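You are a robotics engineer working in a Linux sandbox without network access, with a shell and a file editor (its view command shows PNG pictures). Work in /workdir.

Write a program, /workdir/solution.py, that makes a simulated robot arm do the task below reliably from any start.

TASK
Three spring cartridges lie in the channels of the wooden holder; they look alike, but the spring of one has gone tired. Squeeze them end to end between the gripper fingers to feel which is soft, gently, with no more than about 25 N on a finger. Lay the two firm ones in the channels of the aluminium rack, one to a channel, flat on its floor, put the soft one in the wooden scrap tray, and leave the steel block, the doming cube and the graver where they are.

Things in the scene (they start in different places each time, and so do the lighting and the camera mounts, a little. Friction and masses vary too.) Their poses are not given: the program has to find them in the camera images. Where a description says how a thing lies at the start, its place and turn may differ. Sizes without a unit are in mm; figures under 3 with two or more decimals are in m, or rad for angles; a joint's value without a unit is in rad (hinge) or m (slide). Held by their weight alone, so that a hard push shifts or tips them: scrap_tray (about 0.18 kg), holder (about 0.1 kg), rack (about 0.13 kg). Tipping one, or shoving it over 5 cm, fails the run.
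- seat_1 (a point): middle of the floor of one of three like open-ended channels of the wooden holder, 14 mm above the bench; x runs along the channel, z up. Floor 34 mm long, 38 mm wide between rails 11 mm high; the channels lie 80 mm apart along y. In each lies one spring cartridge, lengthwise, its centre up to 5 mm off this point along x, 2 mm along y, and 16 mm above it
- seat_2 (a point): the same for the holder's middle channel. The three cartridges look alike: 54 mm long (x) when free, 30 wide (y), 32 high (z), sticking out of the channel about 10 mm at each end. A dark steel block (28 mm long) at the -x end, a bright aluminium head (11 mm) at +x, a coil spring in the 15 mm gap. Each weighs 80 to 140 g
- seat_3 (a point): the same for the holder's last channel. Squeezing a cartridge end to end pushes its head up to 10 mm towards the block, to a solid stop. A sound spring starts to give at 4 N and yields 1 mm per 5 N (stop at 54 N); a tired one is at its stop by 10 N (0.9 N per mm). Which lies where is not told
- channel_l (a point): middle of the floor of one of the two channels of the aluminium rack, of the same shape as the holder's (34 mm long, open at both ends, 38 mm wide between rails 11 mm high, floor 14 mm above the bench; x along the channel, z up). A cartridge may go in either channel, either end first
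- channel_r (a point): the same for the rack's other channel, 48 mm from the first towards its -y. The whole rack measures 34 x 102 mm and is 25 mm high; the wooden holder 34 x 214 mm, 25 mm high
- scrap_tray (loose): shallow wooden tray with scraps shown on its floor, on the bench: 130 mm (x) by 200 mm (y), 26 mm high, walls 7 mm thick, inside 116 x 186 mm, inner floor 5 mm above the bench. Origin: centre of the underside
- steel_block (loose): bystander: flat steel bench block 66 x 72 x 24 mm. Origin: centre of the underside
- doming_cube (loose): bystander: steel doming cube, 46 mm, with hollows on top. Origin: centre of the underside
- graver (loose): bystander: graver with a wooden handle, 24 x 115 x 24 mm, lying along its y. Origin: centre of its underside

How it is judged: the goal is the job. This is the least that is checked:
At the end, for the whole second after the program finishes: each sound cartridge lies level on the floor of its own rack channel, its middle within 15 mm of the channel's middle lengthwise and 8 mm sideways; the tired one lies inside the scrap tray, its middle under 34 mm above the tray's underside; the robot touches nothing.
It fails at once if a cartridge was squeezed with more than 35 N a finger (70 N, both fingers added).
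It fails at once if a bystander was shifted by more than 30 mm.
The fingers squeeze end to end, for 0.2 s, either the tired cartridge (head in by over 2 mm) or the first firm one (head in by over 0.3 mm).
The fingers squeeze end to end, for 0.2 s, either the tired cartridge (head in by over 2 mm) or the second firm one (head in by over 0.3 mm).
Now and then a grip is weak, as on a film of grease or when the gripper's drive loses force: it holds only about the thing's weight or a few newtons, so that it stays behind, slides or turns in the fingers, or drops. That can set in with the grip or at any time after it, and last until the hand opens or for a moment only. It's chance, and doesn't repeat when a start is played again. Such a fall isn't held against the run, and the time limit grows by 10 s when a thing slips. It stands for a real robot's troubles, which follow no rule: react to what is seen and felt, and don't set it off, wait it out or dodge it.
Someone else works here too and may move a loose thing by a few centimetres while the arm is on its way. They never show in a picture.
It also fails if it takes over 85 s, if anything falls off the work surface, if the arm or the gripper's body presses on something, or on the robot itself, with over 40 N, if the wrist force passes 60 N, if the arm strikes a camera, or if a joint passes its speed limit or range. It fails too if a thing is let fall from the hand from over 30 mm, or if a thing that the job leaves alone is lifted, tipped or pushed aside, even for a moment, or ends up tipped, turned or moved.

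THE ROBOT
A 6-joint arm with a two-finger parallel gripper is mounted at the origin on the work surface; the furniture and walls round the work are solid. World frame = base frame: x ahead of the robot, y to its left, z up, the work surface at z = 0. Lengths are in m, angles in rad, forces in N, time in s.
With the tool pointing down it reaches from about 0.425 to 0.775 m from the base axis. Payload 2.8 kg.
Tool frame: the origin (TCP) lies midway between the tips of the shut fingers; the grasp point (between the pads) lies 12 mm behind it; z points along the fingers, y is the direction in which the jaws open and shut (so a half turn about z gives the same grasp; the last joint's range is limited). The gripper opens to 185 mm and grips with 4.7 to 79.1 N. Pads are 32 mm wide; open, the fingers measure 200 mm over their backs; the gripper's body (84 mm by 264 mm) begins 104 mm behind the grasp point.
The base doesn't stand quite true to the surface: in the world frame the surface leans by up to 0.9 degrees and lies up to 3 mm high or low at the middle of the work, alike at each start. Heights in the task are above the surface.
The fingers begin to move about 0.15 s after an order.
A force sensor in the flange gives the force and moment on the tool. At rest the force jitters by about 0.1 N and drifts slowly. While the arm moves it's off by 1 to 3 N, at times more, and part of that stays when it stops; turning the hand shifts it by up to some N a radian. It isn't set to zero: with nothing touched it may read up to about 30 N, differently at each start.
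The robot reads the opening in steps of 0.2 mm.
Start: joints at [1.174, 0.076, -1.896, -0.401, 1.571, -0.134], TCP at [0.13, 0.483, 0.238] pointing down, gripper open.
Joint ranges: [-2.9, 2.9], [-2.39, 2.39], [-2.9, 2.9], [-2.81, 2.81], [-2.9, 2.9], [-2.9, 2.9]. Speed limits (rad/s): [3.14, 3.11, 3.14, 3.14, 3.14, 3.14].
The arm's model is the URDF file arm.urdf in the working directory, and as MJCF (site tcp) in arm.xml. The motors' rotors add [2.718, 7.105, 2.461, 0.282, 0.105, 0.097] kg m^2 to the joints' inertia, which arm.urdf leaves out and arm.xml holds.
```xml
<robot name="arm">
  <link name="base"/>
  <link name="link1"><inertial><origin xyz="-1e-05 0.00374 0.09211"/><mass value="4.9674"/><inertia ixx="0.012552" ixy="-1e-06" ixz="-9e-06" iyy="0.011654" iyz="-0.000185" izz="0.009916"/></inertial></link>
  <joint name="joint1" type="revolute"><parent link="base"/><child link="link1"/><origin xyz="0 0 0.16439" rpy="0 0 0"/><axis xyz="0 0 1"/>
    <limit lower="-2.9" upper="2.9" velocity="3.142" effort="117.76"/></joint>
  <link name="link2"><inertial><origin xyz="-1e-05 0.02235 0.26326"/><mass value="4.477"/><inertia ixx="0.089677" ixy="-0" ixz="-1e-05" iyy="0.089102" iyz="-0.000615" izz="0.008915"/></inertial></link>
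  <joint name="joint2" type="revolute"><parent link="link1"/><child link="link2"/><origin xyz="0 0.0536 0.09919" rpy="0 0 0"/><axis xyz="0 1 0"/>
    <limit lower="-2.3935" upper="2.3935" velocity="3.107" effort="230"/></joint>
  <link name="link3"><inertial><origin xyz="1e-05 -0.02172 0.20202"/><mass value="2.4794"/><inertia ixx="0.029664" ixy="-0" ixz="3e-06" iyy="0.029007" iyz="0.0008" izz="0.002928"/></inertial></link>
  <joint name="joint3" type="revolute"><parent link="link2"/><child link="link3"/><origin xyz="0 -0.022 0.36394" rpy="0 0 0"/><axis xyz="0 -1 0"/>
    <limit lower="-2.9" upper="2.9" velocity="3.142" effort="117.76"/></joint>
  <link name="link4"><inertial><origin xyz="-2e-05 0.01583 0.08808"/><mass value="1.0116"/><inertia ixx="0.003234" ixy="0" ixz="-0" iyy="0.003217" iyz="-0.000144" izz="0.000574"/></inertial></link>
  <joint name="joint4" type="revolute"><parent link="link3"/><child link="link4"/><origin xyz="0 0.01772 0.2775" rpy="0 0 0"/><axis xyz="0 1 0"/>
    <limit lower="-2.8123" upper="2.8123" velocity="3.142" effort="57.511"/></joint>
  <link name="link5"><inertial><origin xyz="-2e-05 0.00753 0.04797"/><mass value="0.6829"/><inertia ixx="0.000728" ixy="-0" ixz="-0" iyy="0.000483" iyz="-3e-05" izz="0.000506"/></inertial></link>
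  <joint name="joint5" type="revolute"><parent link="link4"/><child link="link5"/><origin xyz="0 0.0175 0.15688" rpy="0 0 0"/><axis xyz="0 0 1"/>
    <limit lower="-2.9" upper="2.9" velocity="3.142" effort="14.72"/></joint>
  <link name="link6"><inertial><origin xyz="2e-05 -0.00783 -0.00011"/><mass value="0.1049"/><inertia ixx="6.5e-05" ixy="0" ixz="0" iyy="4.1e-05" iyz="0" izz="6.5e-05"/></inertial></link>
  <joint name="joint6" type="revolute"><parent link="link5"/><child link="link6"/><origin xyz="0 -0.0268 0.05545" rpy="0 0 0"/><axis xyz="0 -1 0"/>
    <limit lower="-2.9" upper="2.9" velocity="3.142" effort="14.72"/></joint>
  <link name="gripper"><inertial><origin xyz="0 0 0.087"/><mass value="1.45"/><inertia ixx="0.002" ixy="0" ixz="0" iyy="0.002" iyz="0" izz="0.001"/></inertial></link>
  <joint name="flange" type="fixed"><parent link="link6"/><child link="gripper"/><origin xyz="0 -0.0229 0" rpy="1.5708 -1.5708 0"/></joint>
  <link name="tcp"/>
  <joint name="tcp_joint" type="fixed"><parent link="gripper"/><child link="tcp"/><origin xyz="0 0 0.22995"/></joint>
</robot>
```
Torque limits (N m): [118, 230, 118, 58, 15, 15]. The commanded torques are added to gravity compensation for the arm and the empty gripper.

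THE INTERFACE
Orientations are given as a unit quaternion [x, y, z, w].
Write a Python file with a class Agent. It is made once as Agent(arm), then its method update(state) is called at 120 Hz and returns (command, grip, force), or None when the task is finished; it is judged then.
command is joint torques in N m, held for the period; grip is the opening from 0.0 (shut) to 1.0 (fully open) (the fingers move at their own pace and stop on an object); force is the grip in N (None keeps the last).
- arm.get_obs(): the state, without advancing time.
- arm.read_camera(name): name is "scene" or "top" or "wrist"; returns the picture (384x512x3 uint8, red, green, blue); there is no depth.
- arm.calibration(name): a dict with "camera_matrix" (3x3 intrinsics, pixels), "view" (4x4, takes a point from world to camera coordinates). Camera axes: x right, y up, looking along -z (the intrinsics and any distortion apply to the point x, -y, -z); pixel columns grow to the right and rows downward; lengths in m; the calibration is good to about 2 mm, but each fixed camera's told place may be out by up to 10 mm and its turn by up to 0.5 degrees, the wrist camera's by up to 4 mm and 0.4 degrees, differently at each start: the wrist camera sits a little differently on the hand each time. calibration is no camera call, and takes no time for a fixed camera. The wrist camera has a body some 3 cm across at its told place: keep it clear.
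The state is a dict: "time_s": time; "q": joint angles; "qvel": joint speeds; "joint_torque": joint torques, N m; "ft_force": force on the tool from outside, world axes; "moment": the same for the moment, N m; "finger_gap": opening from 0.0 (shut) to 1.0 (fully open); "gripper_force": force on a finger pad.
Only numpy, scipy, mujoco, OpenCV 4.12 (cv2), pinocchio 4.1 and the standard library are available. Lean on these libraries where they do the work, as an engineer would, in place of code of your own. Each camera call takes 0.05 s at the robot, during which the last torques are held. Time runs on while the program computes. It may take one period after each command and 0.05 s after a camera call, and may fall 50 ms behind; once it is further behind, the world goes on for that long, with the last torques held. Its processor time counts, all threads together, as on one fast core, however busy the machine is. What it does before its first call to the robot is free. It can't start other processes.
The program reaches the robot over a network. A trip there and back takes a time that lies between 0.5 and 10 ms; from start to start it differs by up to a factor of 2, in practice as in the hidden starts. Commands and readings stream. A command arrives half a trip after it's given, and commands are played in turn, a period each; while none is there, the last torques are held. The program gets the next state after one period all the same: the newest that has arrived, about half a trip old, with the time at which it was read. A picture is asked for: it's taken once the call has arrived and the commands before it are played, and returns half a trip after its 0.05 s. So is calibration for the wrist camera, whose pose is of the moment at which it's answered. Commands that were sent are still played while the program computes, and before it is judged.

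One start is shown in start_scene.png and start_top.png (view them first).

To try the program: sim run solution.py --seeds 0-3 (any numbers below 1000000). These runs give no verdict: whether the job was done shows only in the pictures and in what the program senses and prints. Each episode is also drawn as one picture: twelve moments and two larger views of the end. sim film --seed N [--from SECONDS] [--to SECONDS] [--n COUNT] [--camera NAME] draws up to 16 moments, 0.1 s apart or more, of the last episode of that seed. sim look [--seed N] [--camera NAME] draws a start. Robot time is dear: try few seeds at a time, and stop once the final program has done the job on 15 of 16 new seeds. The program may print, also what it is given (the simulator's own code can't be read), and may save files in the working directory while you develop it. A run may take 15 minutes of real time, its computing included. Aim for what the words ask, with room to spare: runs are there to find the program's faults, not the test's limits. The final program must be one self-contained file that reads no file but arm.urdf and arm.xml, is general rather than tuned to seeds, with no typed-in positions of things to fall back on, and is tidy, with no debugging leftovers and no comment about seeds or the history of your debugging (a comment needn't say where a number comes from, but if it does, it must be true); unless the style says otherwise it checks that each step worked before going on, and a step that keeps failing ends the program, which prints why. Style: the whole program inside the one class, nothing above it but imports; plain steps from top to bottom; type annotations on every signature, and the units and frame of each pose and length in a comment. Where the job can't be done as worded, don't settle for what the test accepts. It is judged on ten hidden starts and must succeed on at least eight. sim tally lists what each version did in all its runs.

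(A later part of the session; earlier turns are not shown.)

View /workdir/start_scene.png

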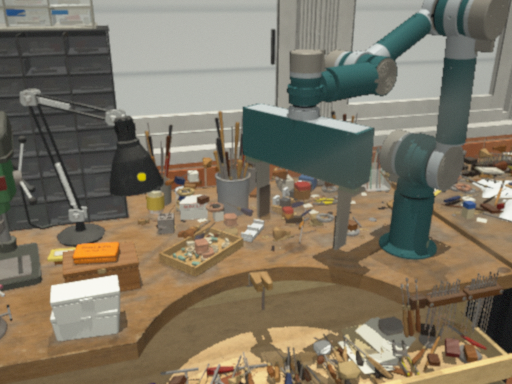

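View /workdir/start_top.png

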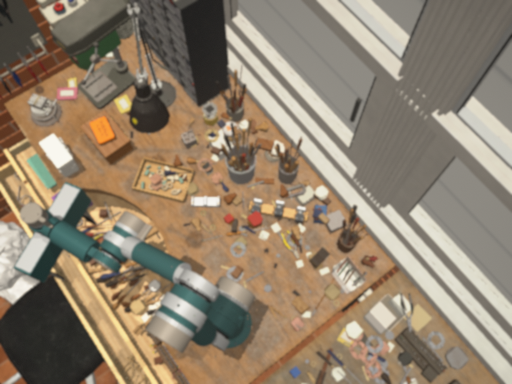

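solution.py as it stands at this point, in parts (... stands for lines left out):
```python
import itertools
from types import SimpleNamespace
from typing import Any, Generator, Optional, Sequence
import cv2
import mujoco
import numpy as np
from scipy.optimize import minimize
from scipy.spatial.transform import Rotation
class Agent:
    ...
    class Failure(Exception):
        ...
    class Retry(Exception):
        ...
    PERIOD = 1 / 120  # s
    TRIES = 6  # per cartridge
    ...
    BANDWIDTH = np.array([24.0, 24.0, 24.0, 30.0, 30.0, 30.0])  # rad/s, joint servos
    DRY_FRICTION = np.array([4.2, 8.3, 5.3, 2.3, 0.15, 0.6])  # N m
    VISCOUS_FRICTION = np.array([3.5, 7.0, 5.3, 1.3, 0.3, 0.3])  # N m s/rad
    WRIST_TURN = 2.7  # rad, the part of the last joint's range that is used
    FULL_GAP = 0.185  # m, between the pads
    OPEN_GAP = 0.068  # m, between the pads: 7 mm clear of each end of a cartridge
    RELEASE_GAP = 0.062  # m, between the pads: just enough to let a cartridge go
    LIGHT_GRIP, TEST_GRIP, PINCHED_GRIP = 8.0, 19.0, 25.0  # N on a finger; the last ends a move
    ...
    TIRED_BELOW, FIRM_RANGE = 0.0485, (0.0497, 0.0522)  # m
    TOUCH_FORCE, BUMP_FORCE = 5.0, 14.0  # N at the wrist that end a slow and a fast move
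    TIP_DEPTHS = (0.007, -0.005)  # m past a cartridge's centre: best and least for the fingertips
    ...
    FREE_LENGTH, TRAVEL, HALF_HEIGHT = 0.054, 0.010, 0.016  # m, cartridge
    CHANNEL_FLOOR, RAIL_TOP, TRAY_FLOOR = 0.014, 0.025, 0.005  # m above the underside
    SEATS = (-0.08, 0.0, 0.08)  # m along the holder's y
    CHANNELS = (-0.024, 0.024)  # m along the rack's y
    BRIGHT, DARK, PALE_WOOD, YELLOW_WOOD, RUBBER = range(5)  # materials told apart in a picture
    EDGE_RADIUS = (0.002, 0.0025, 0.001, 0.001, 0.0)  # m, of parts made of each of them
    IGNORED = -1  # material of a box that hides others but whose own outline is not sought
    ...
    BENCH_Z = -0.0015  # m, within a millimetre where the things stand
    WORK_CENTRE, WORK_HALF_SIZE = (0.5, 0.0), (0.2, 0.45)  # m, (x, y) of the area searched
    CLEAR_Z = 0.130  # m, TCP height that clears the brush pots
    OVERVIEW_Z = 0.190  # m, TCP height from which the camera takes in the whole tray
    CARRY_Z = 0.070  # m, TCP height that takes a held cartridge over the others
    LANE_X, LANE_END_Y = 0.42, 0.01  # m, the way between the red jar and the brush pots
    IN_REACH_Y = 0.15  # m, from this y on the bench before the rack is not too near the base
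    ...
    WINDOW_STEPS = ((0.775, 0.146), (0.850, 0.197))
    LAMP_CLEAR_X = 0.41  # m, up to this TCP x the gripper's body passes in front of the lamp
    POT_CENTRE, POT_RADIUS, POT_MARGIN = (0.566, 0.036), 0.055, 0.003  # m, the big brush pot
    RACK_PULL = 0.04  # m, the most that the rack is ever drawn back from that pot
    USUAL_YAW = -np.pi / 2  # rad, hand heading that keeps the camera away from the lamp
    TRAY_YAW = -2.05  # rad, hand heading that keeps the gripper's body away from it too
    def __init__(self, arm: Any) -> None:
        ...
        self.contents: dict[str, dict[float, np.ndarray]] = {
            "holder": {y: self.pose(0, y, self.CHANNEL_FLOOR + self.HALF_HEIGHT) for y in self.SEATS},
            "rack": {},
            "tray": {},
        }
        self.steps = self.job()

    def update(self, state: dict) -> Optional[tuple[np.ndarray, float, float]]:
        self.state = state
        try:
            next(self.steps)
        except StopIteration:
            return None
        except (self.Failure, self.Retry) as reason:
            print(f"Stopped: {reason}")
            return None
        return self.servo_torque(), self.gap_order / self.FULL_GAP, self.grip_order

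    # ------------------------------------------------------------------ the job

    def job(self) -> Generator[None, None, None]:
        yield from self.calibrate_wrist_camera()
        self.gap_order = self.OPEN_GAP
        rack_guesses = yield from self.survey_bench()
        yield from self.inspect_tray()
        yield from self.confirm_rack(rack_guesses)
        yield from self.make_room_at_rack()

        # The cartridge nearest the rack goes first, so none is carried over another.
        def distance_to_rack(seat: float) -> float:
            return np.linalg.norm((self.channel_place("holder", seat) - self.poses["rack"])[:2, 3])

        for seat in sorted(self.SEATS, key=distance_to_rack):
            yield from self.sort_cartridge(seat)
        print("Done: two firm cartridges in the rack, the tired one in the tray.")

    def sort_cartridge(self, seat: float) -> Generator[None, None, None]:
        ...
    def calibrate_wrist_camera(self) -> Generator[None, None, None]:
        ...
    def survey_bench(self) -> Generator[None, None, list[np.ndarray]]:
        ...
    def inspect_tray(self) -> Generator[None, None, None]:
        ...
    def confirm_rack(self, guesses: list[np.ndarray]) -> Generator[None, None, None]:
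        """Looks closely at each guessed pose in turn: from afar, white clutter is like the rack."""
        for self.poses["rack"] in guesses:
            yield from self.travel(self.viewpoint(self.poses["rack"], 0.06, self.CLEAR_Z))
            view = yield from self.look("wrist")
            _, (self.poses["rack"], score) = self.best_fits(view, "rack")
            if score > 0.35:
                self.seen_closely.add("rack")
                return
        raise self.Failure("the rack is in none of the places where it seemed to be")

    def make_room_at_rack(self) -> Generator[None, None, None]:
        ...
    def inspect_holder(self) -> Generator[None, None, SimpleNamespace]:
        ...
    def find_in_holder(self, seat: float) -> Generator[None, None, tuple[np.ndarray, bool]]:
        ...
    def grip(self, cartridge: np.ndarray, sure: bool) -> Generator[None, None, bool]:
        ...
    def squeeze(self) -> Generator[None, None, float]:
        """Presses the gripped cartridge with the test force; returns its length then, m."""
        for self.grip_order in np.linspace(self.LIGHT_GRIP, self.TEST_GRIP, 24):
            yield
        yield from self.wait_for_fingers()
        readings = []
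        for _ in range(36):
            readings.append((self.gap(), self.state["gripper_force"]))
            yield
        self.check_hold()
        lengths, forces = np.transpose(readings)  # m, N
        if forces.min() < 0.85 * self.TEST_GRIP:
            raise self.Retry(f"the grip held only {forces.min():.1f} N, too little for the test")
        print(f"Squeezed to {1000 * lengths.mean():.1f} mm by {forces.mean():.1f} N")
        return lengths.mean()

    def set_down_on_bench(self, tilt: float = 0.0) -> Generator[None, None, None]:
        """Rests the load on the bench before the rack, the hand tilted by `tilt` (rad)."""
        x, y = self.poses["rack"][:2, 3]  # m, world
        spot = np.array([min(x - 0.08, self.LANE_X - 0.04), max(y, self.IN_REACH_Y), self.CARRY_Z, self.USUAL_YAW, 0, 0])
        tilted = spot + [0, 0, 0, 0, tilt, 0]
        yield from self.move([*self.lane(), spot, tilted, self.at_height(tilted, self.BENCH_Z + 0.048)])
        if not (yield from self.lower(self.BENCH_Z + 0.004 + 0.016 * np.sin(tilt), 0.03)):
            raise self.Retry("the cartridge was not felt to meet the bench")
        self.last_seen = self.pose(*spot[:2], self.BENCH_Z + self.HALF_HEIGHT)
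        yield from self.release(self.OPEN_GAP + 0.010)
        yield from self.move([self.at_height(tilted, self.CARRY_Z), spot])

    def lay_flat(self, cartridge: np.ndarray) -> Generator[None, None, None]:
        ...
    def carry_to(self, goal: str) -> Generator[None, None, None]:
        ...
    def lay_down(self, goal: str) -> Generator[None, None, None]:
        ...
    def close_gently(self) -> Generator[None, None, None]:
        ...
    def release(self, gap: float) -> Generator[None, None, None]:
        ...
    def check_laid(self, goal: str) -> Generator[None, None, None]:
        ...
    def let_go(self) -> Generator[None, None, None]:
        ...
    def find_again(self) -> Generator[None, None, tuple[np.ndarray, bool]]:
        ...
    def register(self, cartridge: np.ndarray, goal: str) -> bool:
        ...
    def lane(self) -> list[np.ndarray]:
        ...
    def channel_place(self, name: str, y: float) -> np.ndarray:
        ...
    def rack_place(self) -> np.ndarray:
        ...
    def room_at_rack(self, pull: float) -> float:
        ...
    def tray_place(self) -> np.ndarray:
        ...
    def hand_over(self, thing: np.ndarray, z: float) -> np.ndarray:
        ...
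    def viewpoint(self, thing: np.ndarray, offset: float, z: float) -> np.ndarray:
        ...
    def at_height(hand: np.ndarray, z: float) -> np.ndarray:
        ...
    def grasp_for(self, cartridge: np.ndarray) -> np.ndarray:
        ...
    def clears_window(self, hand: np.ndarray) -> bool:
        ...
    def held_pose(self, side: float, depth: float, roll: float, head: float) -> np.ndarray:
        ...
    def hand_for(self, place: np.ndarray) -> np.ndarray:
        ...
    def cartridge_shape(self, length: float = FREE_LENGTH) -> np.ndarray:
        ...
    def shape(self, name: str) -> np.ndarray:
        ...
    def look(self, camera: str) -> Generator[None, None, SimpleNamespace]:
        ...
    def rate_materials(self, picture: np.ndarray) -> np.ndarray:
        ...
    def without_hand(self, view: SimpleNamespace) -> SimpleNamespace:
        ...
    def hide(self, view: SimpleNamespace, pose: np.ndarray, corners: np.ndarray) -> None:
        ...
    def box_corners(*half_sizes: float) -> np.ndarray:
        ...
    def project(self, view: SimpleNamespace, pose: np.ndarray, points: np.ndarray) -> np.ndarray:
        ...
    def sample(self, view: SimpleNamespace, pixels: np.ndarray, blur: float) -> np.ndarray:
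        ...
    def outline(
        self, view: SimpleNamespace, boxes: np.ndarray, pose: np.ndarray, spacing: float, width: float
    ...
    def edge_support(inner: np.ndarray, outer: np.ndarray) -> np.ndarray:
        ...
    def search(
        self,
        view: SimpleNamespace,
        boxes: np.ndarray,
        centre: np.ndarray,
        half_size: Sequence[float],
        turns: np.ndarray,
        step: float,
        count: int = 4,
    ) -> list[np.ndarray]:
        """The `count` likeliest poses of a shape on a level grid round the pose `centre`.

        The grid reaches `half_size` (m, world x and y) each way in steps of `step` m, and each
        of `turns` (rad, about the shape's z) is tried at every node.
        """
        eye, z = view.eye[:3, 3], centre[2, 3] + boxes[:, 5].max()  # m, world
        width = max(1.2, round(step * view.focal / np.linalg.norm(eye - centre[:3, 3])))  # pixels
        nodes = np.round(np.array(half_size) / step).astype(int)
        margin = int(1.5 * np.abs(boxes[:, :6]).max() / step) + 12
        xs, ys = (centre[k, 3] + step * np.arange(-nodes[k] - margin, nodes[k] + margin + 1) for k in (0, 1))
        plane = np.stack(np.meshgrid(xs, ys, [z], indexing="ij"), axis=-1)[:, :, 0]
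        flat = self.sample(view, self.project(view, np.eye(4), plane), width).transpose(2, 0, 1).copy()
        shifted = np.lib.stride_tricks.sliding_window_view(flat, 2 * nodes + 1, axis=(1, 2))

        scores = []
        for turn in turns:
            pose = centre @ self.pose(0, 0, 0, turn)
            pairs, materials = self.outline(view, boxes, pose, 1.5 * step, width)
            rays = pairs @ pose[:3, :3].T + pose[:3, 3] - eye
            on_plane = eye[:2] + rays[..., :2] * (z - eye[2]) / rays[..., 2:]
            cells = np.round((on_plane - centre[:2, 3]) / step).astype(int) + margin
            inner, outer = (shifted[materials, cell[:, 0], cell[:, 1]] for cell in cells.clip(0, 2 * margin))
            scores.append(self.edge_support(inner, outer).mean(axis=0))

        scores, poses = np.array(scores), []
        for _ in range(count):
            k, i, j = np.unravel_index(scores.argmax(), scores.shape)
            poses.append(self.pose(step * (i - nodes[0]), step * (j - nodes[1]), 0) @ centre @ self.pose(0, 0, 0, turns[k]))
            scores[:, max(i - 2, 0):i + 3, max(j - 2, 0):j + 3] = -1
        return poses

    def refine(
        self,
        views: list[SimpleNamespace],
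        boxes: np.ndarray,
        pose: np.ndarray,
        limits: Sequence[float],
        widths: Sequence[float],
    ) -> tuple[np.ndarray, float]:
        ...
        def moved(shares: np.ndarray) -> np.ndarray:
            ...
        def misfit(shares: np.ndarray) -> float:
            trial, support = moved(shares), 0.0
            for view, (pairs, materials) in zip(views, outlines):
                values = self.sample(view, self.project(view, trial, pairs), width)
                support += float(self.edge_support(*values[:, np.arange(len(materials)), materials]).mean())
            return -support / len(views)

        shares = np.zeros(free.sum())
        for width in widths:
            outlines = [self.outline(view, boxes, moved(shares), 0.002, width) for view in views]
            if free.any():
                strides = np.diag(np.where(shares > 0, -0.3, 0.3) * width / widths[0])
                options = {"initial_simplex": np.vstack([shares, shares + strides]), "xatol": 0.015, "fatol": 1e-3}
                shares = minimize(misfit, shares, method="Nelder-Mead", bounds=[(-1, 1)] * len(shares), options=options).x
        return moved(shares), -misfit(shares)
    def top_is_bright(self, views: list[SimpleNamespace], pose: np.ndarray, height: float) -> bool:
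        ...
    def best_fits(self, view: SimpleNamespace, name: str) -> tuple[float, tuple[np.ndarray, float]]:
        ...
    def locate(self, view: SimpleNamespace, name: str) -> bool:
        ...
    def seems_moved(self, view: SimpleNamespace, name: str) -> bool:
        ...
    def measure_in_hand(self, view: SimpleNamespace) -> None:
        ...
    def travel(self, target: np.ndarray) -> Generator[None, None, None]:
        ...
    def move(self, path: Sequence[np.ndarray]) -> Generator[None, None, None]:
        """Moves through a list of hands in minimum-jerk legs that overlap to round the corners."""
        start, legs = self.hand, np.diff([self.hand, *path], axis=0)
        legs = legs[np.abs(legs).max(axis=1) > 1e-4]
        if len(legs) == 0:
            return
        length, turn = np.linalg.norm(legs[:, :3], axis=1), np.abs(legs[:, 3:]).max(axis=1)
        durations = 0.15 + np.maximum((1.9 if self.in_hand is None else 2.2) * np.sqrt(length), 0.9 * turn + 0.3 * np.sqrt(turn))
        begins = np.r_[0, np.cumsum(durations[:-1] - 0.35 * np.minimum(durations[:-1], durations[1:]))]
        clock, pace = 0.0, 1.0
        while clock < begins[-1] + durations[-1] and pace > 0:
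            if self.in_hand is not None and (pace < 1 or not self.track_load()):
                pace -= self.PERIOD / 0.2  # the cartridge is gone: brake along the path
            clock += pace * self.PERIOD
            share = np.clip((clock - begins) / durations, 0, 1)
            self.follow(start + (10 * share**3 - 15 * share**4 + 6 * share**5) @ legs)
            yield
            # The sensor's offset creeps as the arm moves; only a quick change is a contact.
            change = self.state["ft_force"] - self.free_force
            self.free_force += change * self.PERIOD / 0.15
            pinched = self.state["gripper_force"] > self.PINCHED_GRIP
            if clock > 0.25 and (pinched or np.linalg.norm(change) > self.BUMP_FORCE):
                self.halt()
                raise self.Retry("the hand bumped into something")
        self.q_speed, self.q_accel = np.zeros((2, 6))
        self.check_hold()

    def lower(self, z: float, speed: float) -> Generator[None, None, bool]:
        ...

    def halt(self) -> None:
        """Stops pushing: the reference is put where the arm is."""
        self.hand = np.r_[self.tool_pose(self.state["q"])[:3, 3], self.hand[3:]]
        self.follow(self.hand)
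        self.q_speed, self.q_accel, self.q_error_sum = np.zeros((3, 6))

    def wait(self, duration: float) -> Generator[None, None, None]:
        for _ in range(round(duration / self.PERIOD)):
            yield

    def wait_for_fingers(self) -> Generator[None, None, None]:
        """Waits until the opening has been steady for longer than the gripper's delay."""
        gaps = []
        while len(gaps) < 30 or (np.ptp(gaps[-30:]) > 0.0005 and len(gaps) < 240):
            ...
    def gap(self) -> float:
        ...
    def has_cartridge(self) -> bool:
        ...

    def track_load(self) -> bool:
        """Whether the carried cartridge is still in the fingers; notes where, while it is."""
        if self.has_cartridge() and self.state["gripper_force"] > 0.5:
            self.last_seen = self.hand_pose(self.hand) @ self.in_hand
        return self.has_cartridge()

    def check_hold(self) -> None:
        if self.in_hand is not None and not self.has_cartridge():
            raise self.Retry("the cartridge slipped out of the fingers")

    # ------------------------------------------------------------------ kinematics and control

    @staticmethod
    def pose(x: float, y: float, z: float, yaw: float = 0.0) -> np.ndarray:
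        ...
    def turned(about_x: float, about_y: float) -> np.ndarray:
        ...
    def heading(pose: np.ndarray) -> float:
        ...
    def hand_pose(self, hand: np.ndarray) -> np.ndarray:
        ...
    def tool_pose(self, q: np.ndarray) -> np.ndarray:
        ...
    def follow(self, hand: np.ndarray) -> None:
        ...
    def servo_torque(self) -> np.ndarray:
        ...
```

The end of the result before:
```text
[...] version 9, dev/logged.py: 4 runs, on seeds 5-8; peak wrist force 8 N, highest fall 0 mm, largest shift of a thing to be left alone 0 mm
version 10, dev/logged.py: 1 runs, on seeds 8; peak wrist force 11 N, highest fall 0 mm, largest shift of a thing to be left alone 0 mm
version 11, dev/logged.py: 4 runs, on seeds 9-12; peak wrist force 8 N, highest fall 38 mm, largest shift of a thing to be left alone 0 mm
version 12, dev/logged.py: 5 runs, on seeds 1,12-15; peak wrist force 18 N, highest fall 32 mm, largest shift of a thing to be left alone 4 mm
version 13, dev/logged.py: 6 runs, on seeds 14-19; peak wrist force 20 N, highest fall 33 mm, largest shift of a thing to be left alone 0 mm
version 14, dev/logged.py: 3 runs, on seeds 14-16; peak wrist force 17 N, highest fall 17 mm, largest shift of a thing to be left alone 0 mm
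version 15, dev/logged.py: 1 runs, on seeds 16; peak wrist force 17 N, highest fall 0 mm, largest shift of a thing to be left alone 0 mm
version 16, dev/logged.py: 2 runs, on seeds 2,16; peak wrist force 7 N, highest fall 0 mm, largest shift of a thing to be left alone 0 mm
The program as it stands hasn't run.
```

```bash
cd /workdir && cat > dev/e11.py <<'EOF'
exec(open('dev/ed.py').read())
rep('''        for self.poses["rack"] in guesses:
            yield from self.travel(self.viewpoint(self.poses["rack"], 0.06, self.CLEAR_Z))
''','''        for guess in guesses:
            self.poses["rack"] = guess
            yield from self.travel(self.viewpoint(guess, 0.06, self.CLEAR_Z))
''')
rep('''        for self.grip_order in np.linspace(self.LIGHT_GRIP, self.TEST_GRIP, 24):
            yield
''','''        for force in np.linspace(self.LIGHT_GRIP, self.TEST_GRIP, 24):
            self.grip_order = force
            yield
''')
rep('''        spot = np.array([min(x - 0.08, self.LANE_X - 0.04), max(y, self.IN_REACH_Y), self.CARRY_Z, self.USUAL_YAW, 0, 0])
''','''        x, y = min(x - 0.08, self.LANE_X - 0.04), max(y, self.IN_REACH_Y)
        spot = np.array([x, y, self.CARRY_Z, self.USUAL_YAW, 0, 0])
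''')
rep('''            poses.append(self.pose(step * (i - nodes[0]), step * (j - nodes[1]), 0) @ centre @ self.pose(0, 0, 0, turns[k]))
''','''            shift = self.pose(step * (i - nodes[0]), step * (j - nodes[1]), 0)
            poses.append(shift @ centre @ self.pose(0, 0, 0, turns[k]))
''')
rep('''                shares = minimize(misfit, shares, method="Nelder-Mead", bounds=[(-1, 1)] * len(shares), options=options).x
''','''                bounds = [(-1, 1)] * len(shares)
                shares = minimize(misfit, shares, method="Nelder-Mead", bounds=bounds, options=options).x
''')
rep('''        durations = 0.15 + np.maximum((1.9 if self.in_hand is None else 2.2) * np.sqrt(length), 0.9 * turn + 0.3 * np.sqrt(turn))
''','''        slowness = 1.9 if self.in_hand is None else 2.2  # s for a leg of 1 m
        durations = 0.15 + np.maximum(slowness * np.sqrt(length), 0.9 * turn + 0.3 * np.sqrt(turn))  # s
''')
rep('''    def wait(self, duration: float) -> Generator[None, None, None]:
''','''    def wait(self, duration: float) -> Generator[None, None, None]:
        """Holds still for `duration` (s)."""
''')
rep('''    def check_hold(self) -> None:
''','''    def check_hold(self) -> None:
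        """Ends this try if the cartridge that should be in the fingers is gone."""
''')
rep('''    def update(self, state: dict) -> Optional[tuple[np.ndarray, float, float]]:
''','''    def update(self, state: dict) -> Optional[tuple[np.ndarray, float, float]]:
        """Advances the job by one period; returns torques (N m), opening (0 to 1) and grip (N)."""
''')
rep('''    def job(self) -> Generator[None, None, None]:
''','''    def job(self) -> Generator[None, None, None]:
        """Finds everything, then sorts the cartridges one by one."""
''')
EOF
python dev/e11.py && python -c "import solution" && awk 'length>120' solution.py; sim run solution.py --seeds 100-103
```

```text
seed 100: ran (49.17 s, 2.72 s of it while the program computed)
  peaks (forces smoothed over 0.04 s; joint_speed as a share of its limit): {'wrist_N': 7.59, 'joint_speed': 0.57}
  printed:
    Squeezed to 51.0 mm by 18.9 N
    Squeezed to 43.8 mm by 18.9 N
    Squeezed to 50.7 mm by 19.0 N
    Done: two firm cartridges in the rack, the tired one in the tray.
seed 101: ran (48.59 s, 2.33 s of it while the program computed)
  peaks (forces smoothed over 0.04 s; joint_speed as a share of its limit): {'wrist_N': 7.82, 'joint_speed': 0.62}
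  printed:
    Squeezed to 43.8 mm by 18.9 N
    Squeezed to 51.1 mm by 19.0 N
    Squeezed to 50.7 mm by 19.0 N
    Done: two firm cartridges in the rack, the tired one in the tray.
seed 102: ran (49.82 s, 2.84 s of it while the program computed)
  peaks (forces smoothed over 0.04 s; joint_speed as a share of its limit): {'wrist_N': 7.58, 'joint_speed': 0.44}; upsets: ['rack was moved 26 mm at 5.7 s']
  printed:
    Squeezed to 51.0 mm by 18.9 N
    Squeezed to 50.8 mm by 19.0 N
    Squeezed to 47.5 mm by 18.1 N
    Done: two firm cartridges in the rack, the tired one in the tray.
seed 103: ran (49.82 s, 3.15 s of it while the program computed)
  peaks (forces smoothed over 0.04 s; joint_speed as a share of its limit): {'wrist_N': 6.93, 'joint_speed': 0.44}; upsets: ['rack was moved 18 mm at 6.0 s']
  printed:
    Squeezed to 51.0 mm by 18.9 N
    Squeezed to 51.0 mm by 18.9 N
    Squeezed to 43.5 mm by 19.0 N
    Done: two firm cartridges in the rack, the tired one in the tray.
seed 100 drawn, picture: /workdir/pics/film_44_100.png
seed 101 drawn, picture: /workdir/pics/film_44_101.png
seed 102 drawn, picture: /workdir/pics/film_44_102.png
seed 103 drawn, picture: /workdir/pics/film_44_103.png
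4 run
```

View /workdir/pics/film_44_102.png

View /workdir/pics/film_44_100.png

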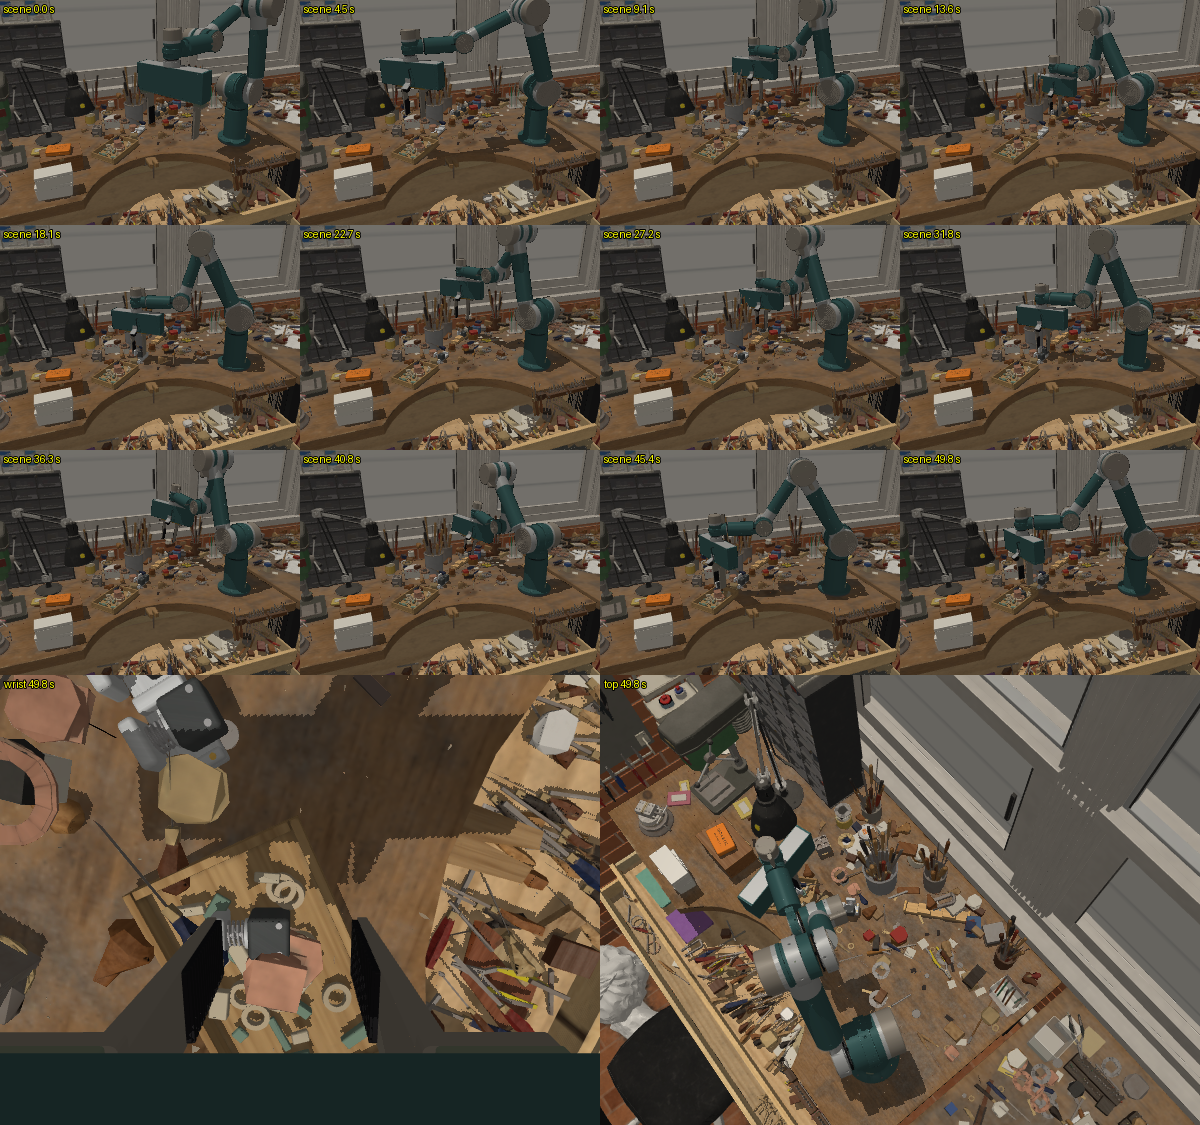

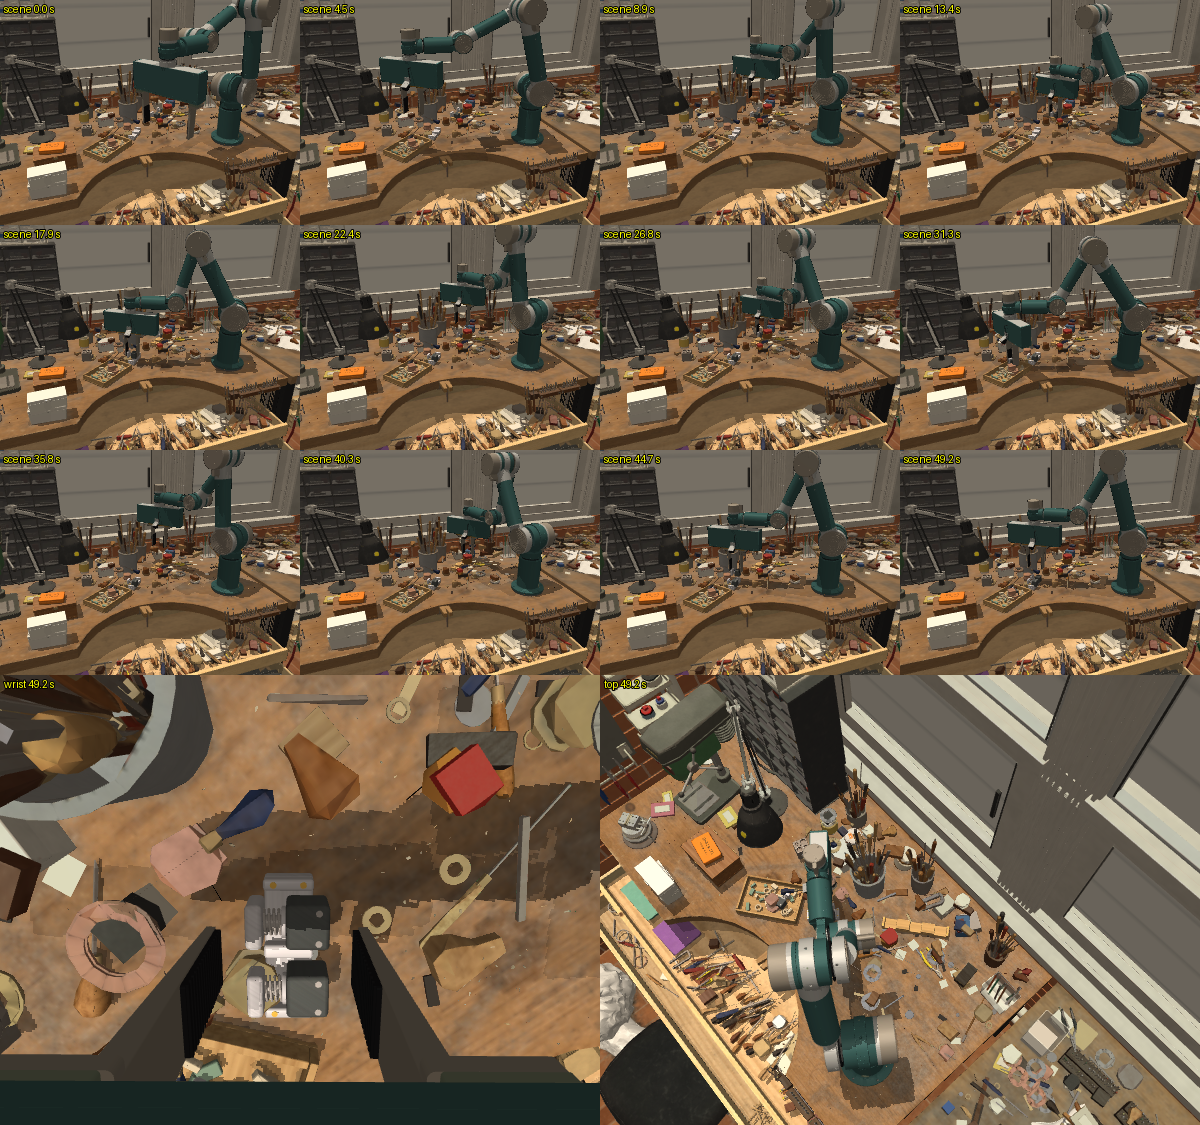

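```bash
cd /workdir && sim run solution.py --seeds 104-109
```

```text
seed 104: ran (49.86 s, 2.61 s of it while the program computed)
  peaks (forces smoothed over 0.04 s; joint_speed as a share of its limit): {'wrist_N': 6.41, 'joint_speed': 0.62}
  printed:
    Squeezed to 51.0 mm by 18.9 N
    Squeezed to 43.6 mm by 18.9 N
    Squeezed to 50.7 mm by 19.0 N
    Done: two firm cartridges in the rack, the tired one in the tray.
seed 105: ran (49.85 s, 2.86 s of it while the program computed)
  peaks (forces smoothed over 0.04 s; joint_speed as a share of its limit): {'wrist_N': 6.34, 'joint_speed': 0.63}; upsets: ['rack was moved 29 mm at 5.9 s']
  printed:
    Squeezed to 43.6 mm by 18.9 N
    Squeezed to 51.0 mm by 18.9 N
    Squeezed to 50.7 mm by 19.0 N
    Done: two firm cartridges in the rack, the tired one in the tray.
seed 106: ran (49.58 s, 2.67 s of it while the program computed)
  peaks (forces smoothed over 0.04 s; joint_speed as a share of its limit): {'wrist_N': 7.17, 'joint_speed': 0.53}
  printed:
    Squeezed to 43.6 mm by 18.9 N
    Squeezed to 51.0 mm by 19.0 N
    Squeezed to 50.7 mm by 19.0 N
    Done: two firm cartridges in the rack, the tired one in the tray.
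seed 107: ran (49.47 s, 2.86 s of it while the program computed)
  peaks (forces smoothed over 0.04 s; joint_speed as a share of its limit): {'wrist_N': 6.71, 'joint_speed': 0.55}
  printed:
    Squeezed to 43.6 mm by 18.9 N
    Squeezed to 50.7 mm by 19.0 N
    Squeezed to 51.1 mm by 18.9 N
    Done: two firm cartridges in the rack, the tired one in the tray.
seed 108: ran (48.6 s, 2.62 s of it while the program computed)
  peaks (forces smoothed over 0.04 s; joint_speed as a share of its limit): {'wrist_N': 6.99, 'joint_speed': 0.43}; upsets: ['rack was moved 27 mm at 5.5 s']
  printed:
    Squeezed to 51.0 mm by 18.9 N
    Squeezed to 51.0 mm by 18.9 N
    Squeezed to 43.5 mm by 19.0 N
    Done: two firm cartridges in the rack, the tired one in the tray.
seed 109: ran (49.28 s, 2.73 s of it while the program computed)
  peaks (forces smoothed over 0.04 s; joint_speed as a share of its limit): {'wrist_N': 6.25, 'joint_speed': 0.46}
  printed:
    Squeezed to 51.0 mm by 18.9 N
    Squeezed to 51.0 mm by 18.9 N
    Squeezed to 43.5 mm by 19.0 N
    Done: two firm cartridges in the rack, the tired one in the tray.
seed 104 drawn, picture: /workdir/pics/film_50_104.png
seed 105 drawn, picture: /workdir/pics/film_50_105.png
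seed 106 drawn, picture: /workdir/pics/film_50_106.png
seed 107 drawn, picture: /workdir/pics/film_50_107.png
seed 108 drawn, picture: /workdir/pics/film_50_108.png
seed 109 drawn, picture: /workdir/pics/film_50_109.png
6 run
```

```bash
cd /workdir && sim run solution.py --seeds 110-115
```

```text
seed 110: ran (49.27 s, 2.58 s of it while the program computed)
  peaks (forces smoothed over 0.04 s; joint_speed as a share of its limit): {'wrist_N': 7.09, 'joint_speed': 0.56}
  printed:
    Squeezed to 51.0 mm by 18.9 N
    Squeezed to 43.6 mm by 18.9 N
    Squeezed to 50.7 mm by 19.0 N
    Done: two firm cartridges in the rack, the tired one in the tray.
seed 111: ran (49.21 s, 2.66 s of it while the program computed)
  peaks (forces smoothed over 0.04 s; joint_speed as a share of its limit): {'wrist_N': 6.82, 'joint_speed': 0.49}
  printed:
    Squeezed to 51.0 mm by 18.9 N
    Squeezed to 51.1 mm by 18.9 N
    Squeezed to 43.5 mm by 19.0 N
    Done: two firm cartridges in the rack, the tired one in the tray.
seed 112: ran (61.34 s, 3.1 s of it while the program computed)
  peaks (forces smoothed over 0.04 s; joint_speed as a share of its limit): {'wrist_N': 8.5, 'joint_speed': 0.64}
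  printed:
    Squeezed to 43.6 mm by 18.9 N
    Squeezed to 51.0 mm by 18.9 N
    Squeezed to 52.4 mm by 18.6 N
    Trying again: the cartridge was askew between the pads
    Squeezed to 51.0 mm by 19.0 N
    Done: two firm cartridges in the rack, the tired one in the tray.
seed 113: ran (49.28 s, 2.41 s of it while the program computed)
  peaks (forces smoothed over 0.04 s; joint_speed as a share of its limit): {'wrist_N': 6.42, 'joint_speed': 0.6}
  printed:
    Squeezed to 51.0 mm by 18.9 N
    Squeezed to 43.6 mm by 18.9 N
    Squeezed to 50.7 mm by 19.0 N
    Done: two firm cartridges in the rack, the tired one in the tray.
seed 114: ran (49.29 s, 2.61 s of it while the program computed)
  peaks (forces smoothed over 0.04 s; joint_speed as a share of its limit): {'wrist_N': 6.56, 'joint_speed': 0.56}
  printed:
    Squeezed to 43.6 mm by 18.9 N
    Squeezed to 51.0 mm by 18.9 N
    Squeezed to 50.7 mm by 19.0 N
    Done: two firm cartridges in the rack, the tired one in the tray.
seed 115: ran (49.18 s, 2.64 s of it while the program computed)
  peaks (forces smoothed over 0.04 s; joint_speed as a share of its limit): {'wrist_N': 7.59, 'joint_speed': 0.59}
  printed:
    Squeezed to 43.6 mm by 18.9 N
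    Squeezed to 51.0 mm by 18.9 N
    Squeezed to 50.7 mm by 19.0 N
    Done: two firm cartridges in the rack, the tired one in the tray.
seed 110 drawn, picture: /workdir/pics/film_56_110.png
seed 111 drawn, picture: /workdir/pics/film_56_111.png
seed 112 drawn, picture: /workdir/pics/film_56_112.png
seed 113 drawn, picture: /workdir/pics/film_56_113.png
seed 114 drawn, picture: /workdir/pics/film_56_114.png
seed 115 drawn, picture: /workdir/pics/film_56_115.png
6 run
```

```bash
cd /workdir && python - <<'EOF'
import cv2,glob,numpy as np
for part,seeds in enumerate((range(100,108),range(108,116))):
    t=[]
    for s in seeds:
        im=cv2.imread(sorted(glob.glob(f'pics/film_*_{s}.png'))[-1])
        w=cv2.resize(im[675:1055,50:550],(420,320)); top=cv2.resize(im[830:970,730:970],(460,320),interpolation=cv2.INTER_CUBIC)
        c=np.hstack([w,top]); cv2.putText(c,str(s),(5,25),0,0.9,(0,255,255),2); t.append(c)
    cv2.imwrite(f'pics/end{part}.png',np.vstack([np.hstack(t[i:i+2]) for i in range(0,8,2)]))
EOF
sim tally | tail -4
```

View /workdir/pics/end0.png

View /workdir/pics/end1.png

```text
version 14, dev/logged.py: 3 runs, on seeds 14-16; peak wrist force 17 N, highest fall 17 mm, largest shift of a thing to be left alone 0 mm
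version 15, dev/logged.py: 1 runs, on seeds 16; peak wrist force 17 N, highest fall 0 mm, largest shift of a thing to be left alone 0 mm
version 16, dev/logged.py: 2 runs, on seeds 2,16; peak wrist force 7 N, highest fall 0 mm, largest shift of a thing to be left alone 0 mm
version 17, solution.py as it stands: 16 runs, on seeds 100-115; peak wrist force 8 N, highest fall 1 mm, largest shift of a thing to be left alone 0 mm
```

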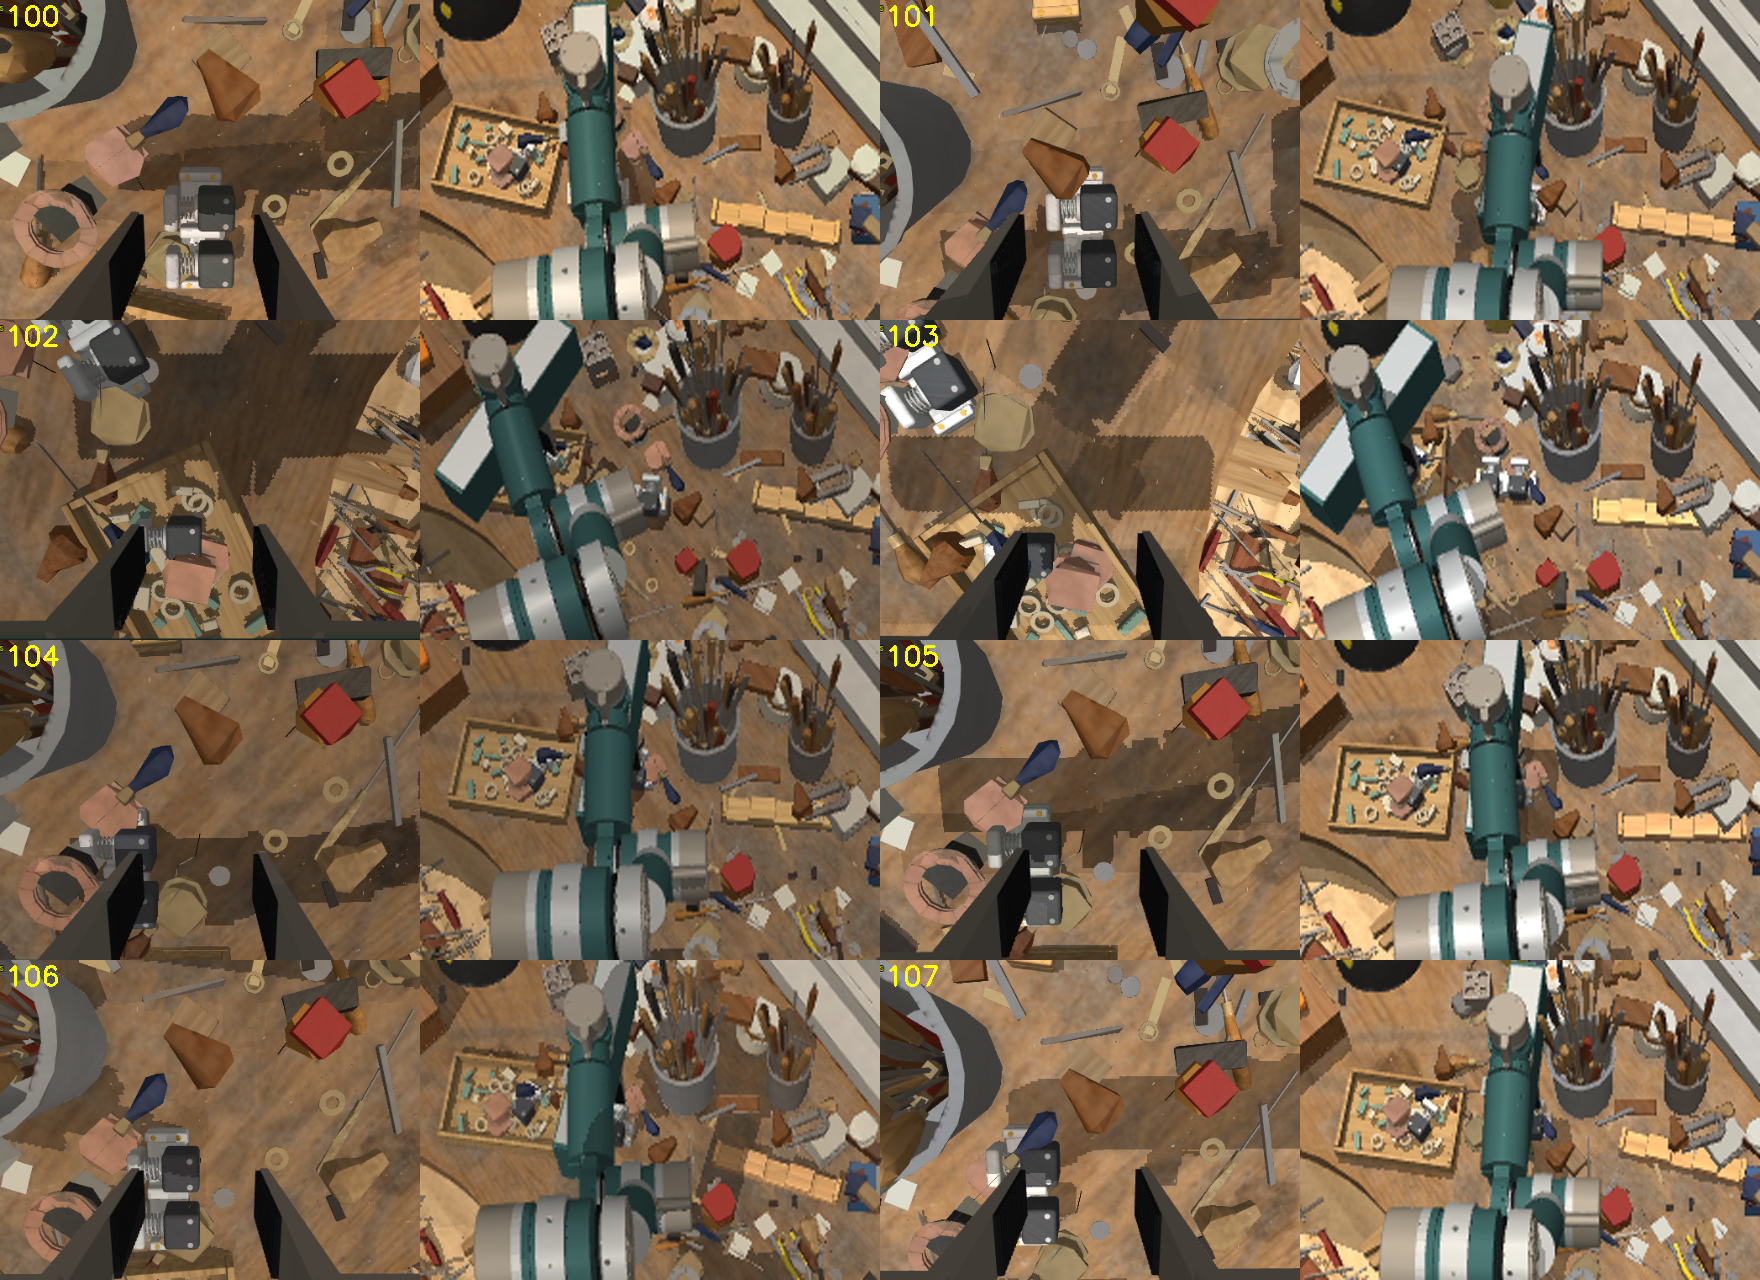

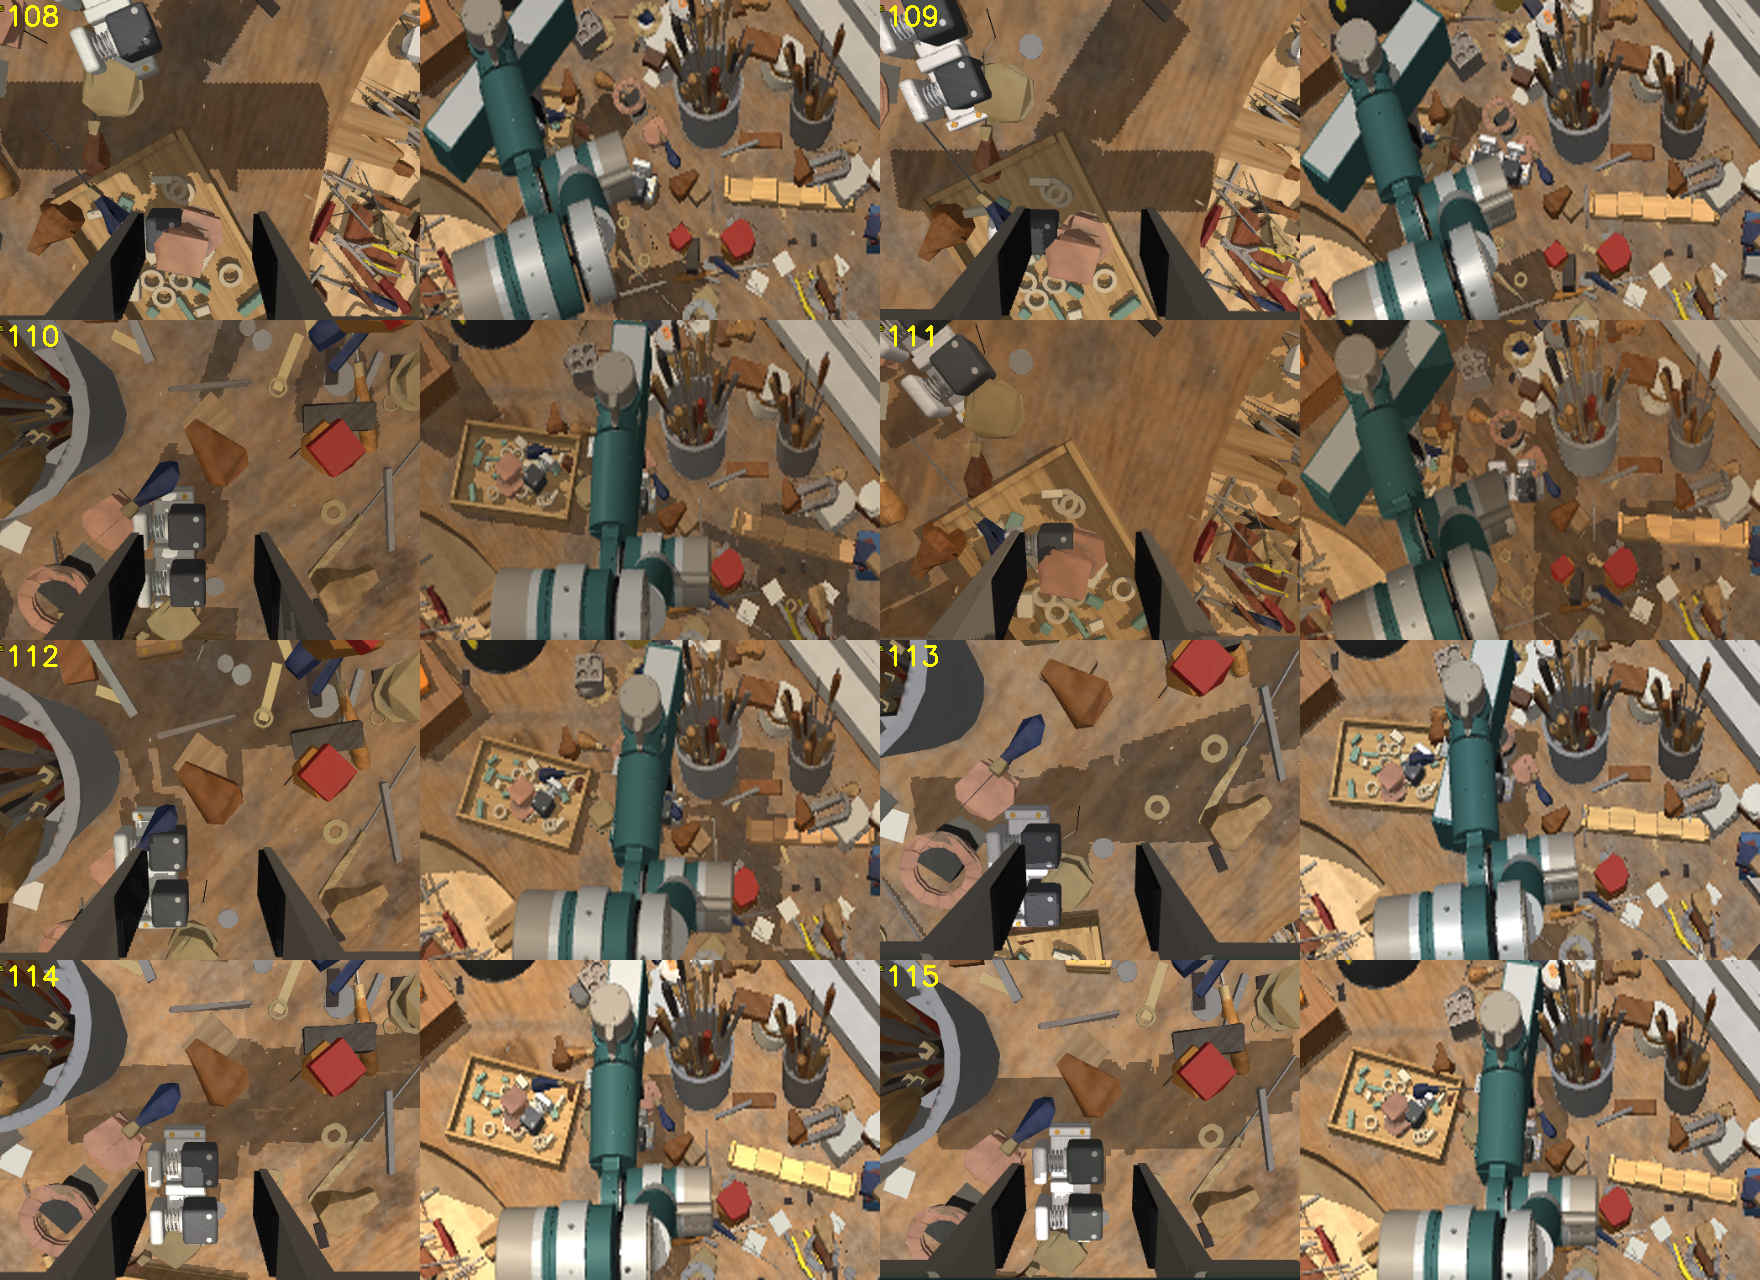

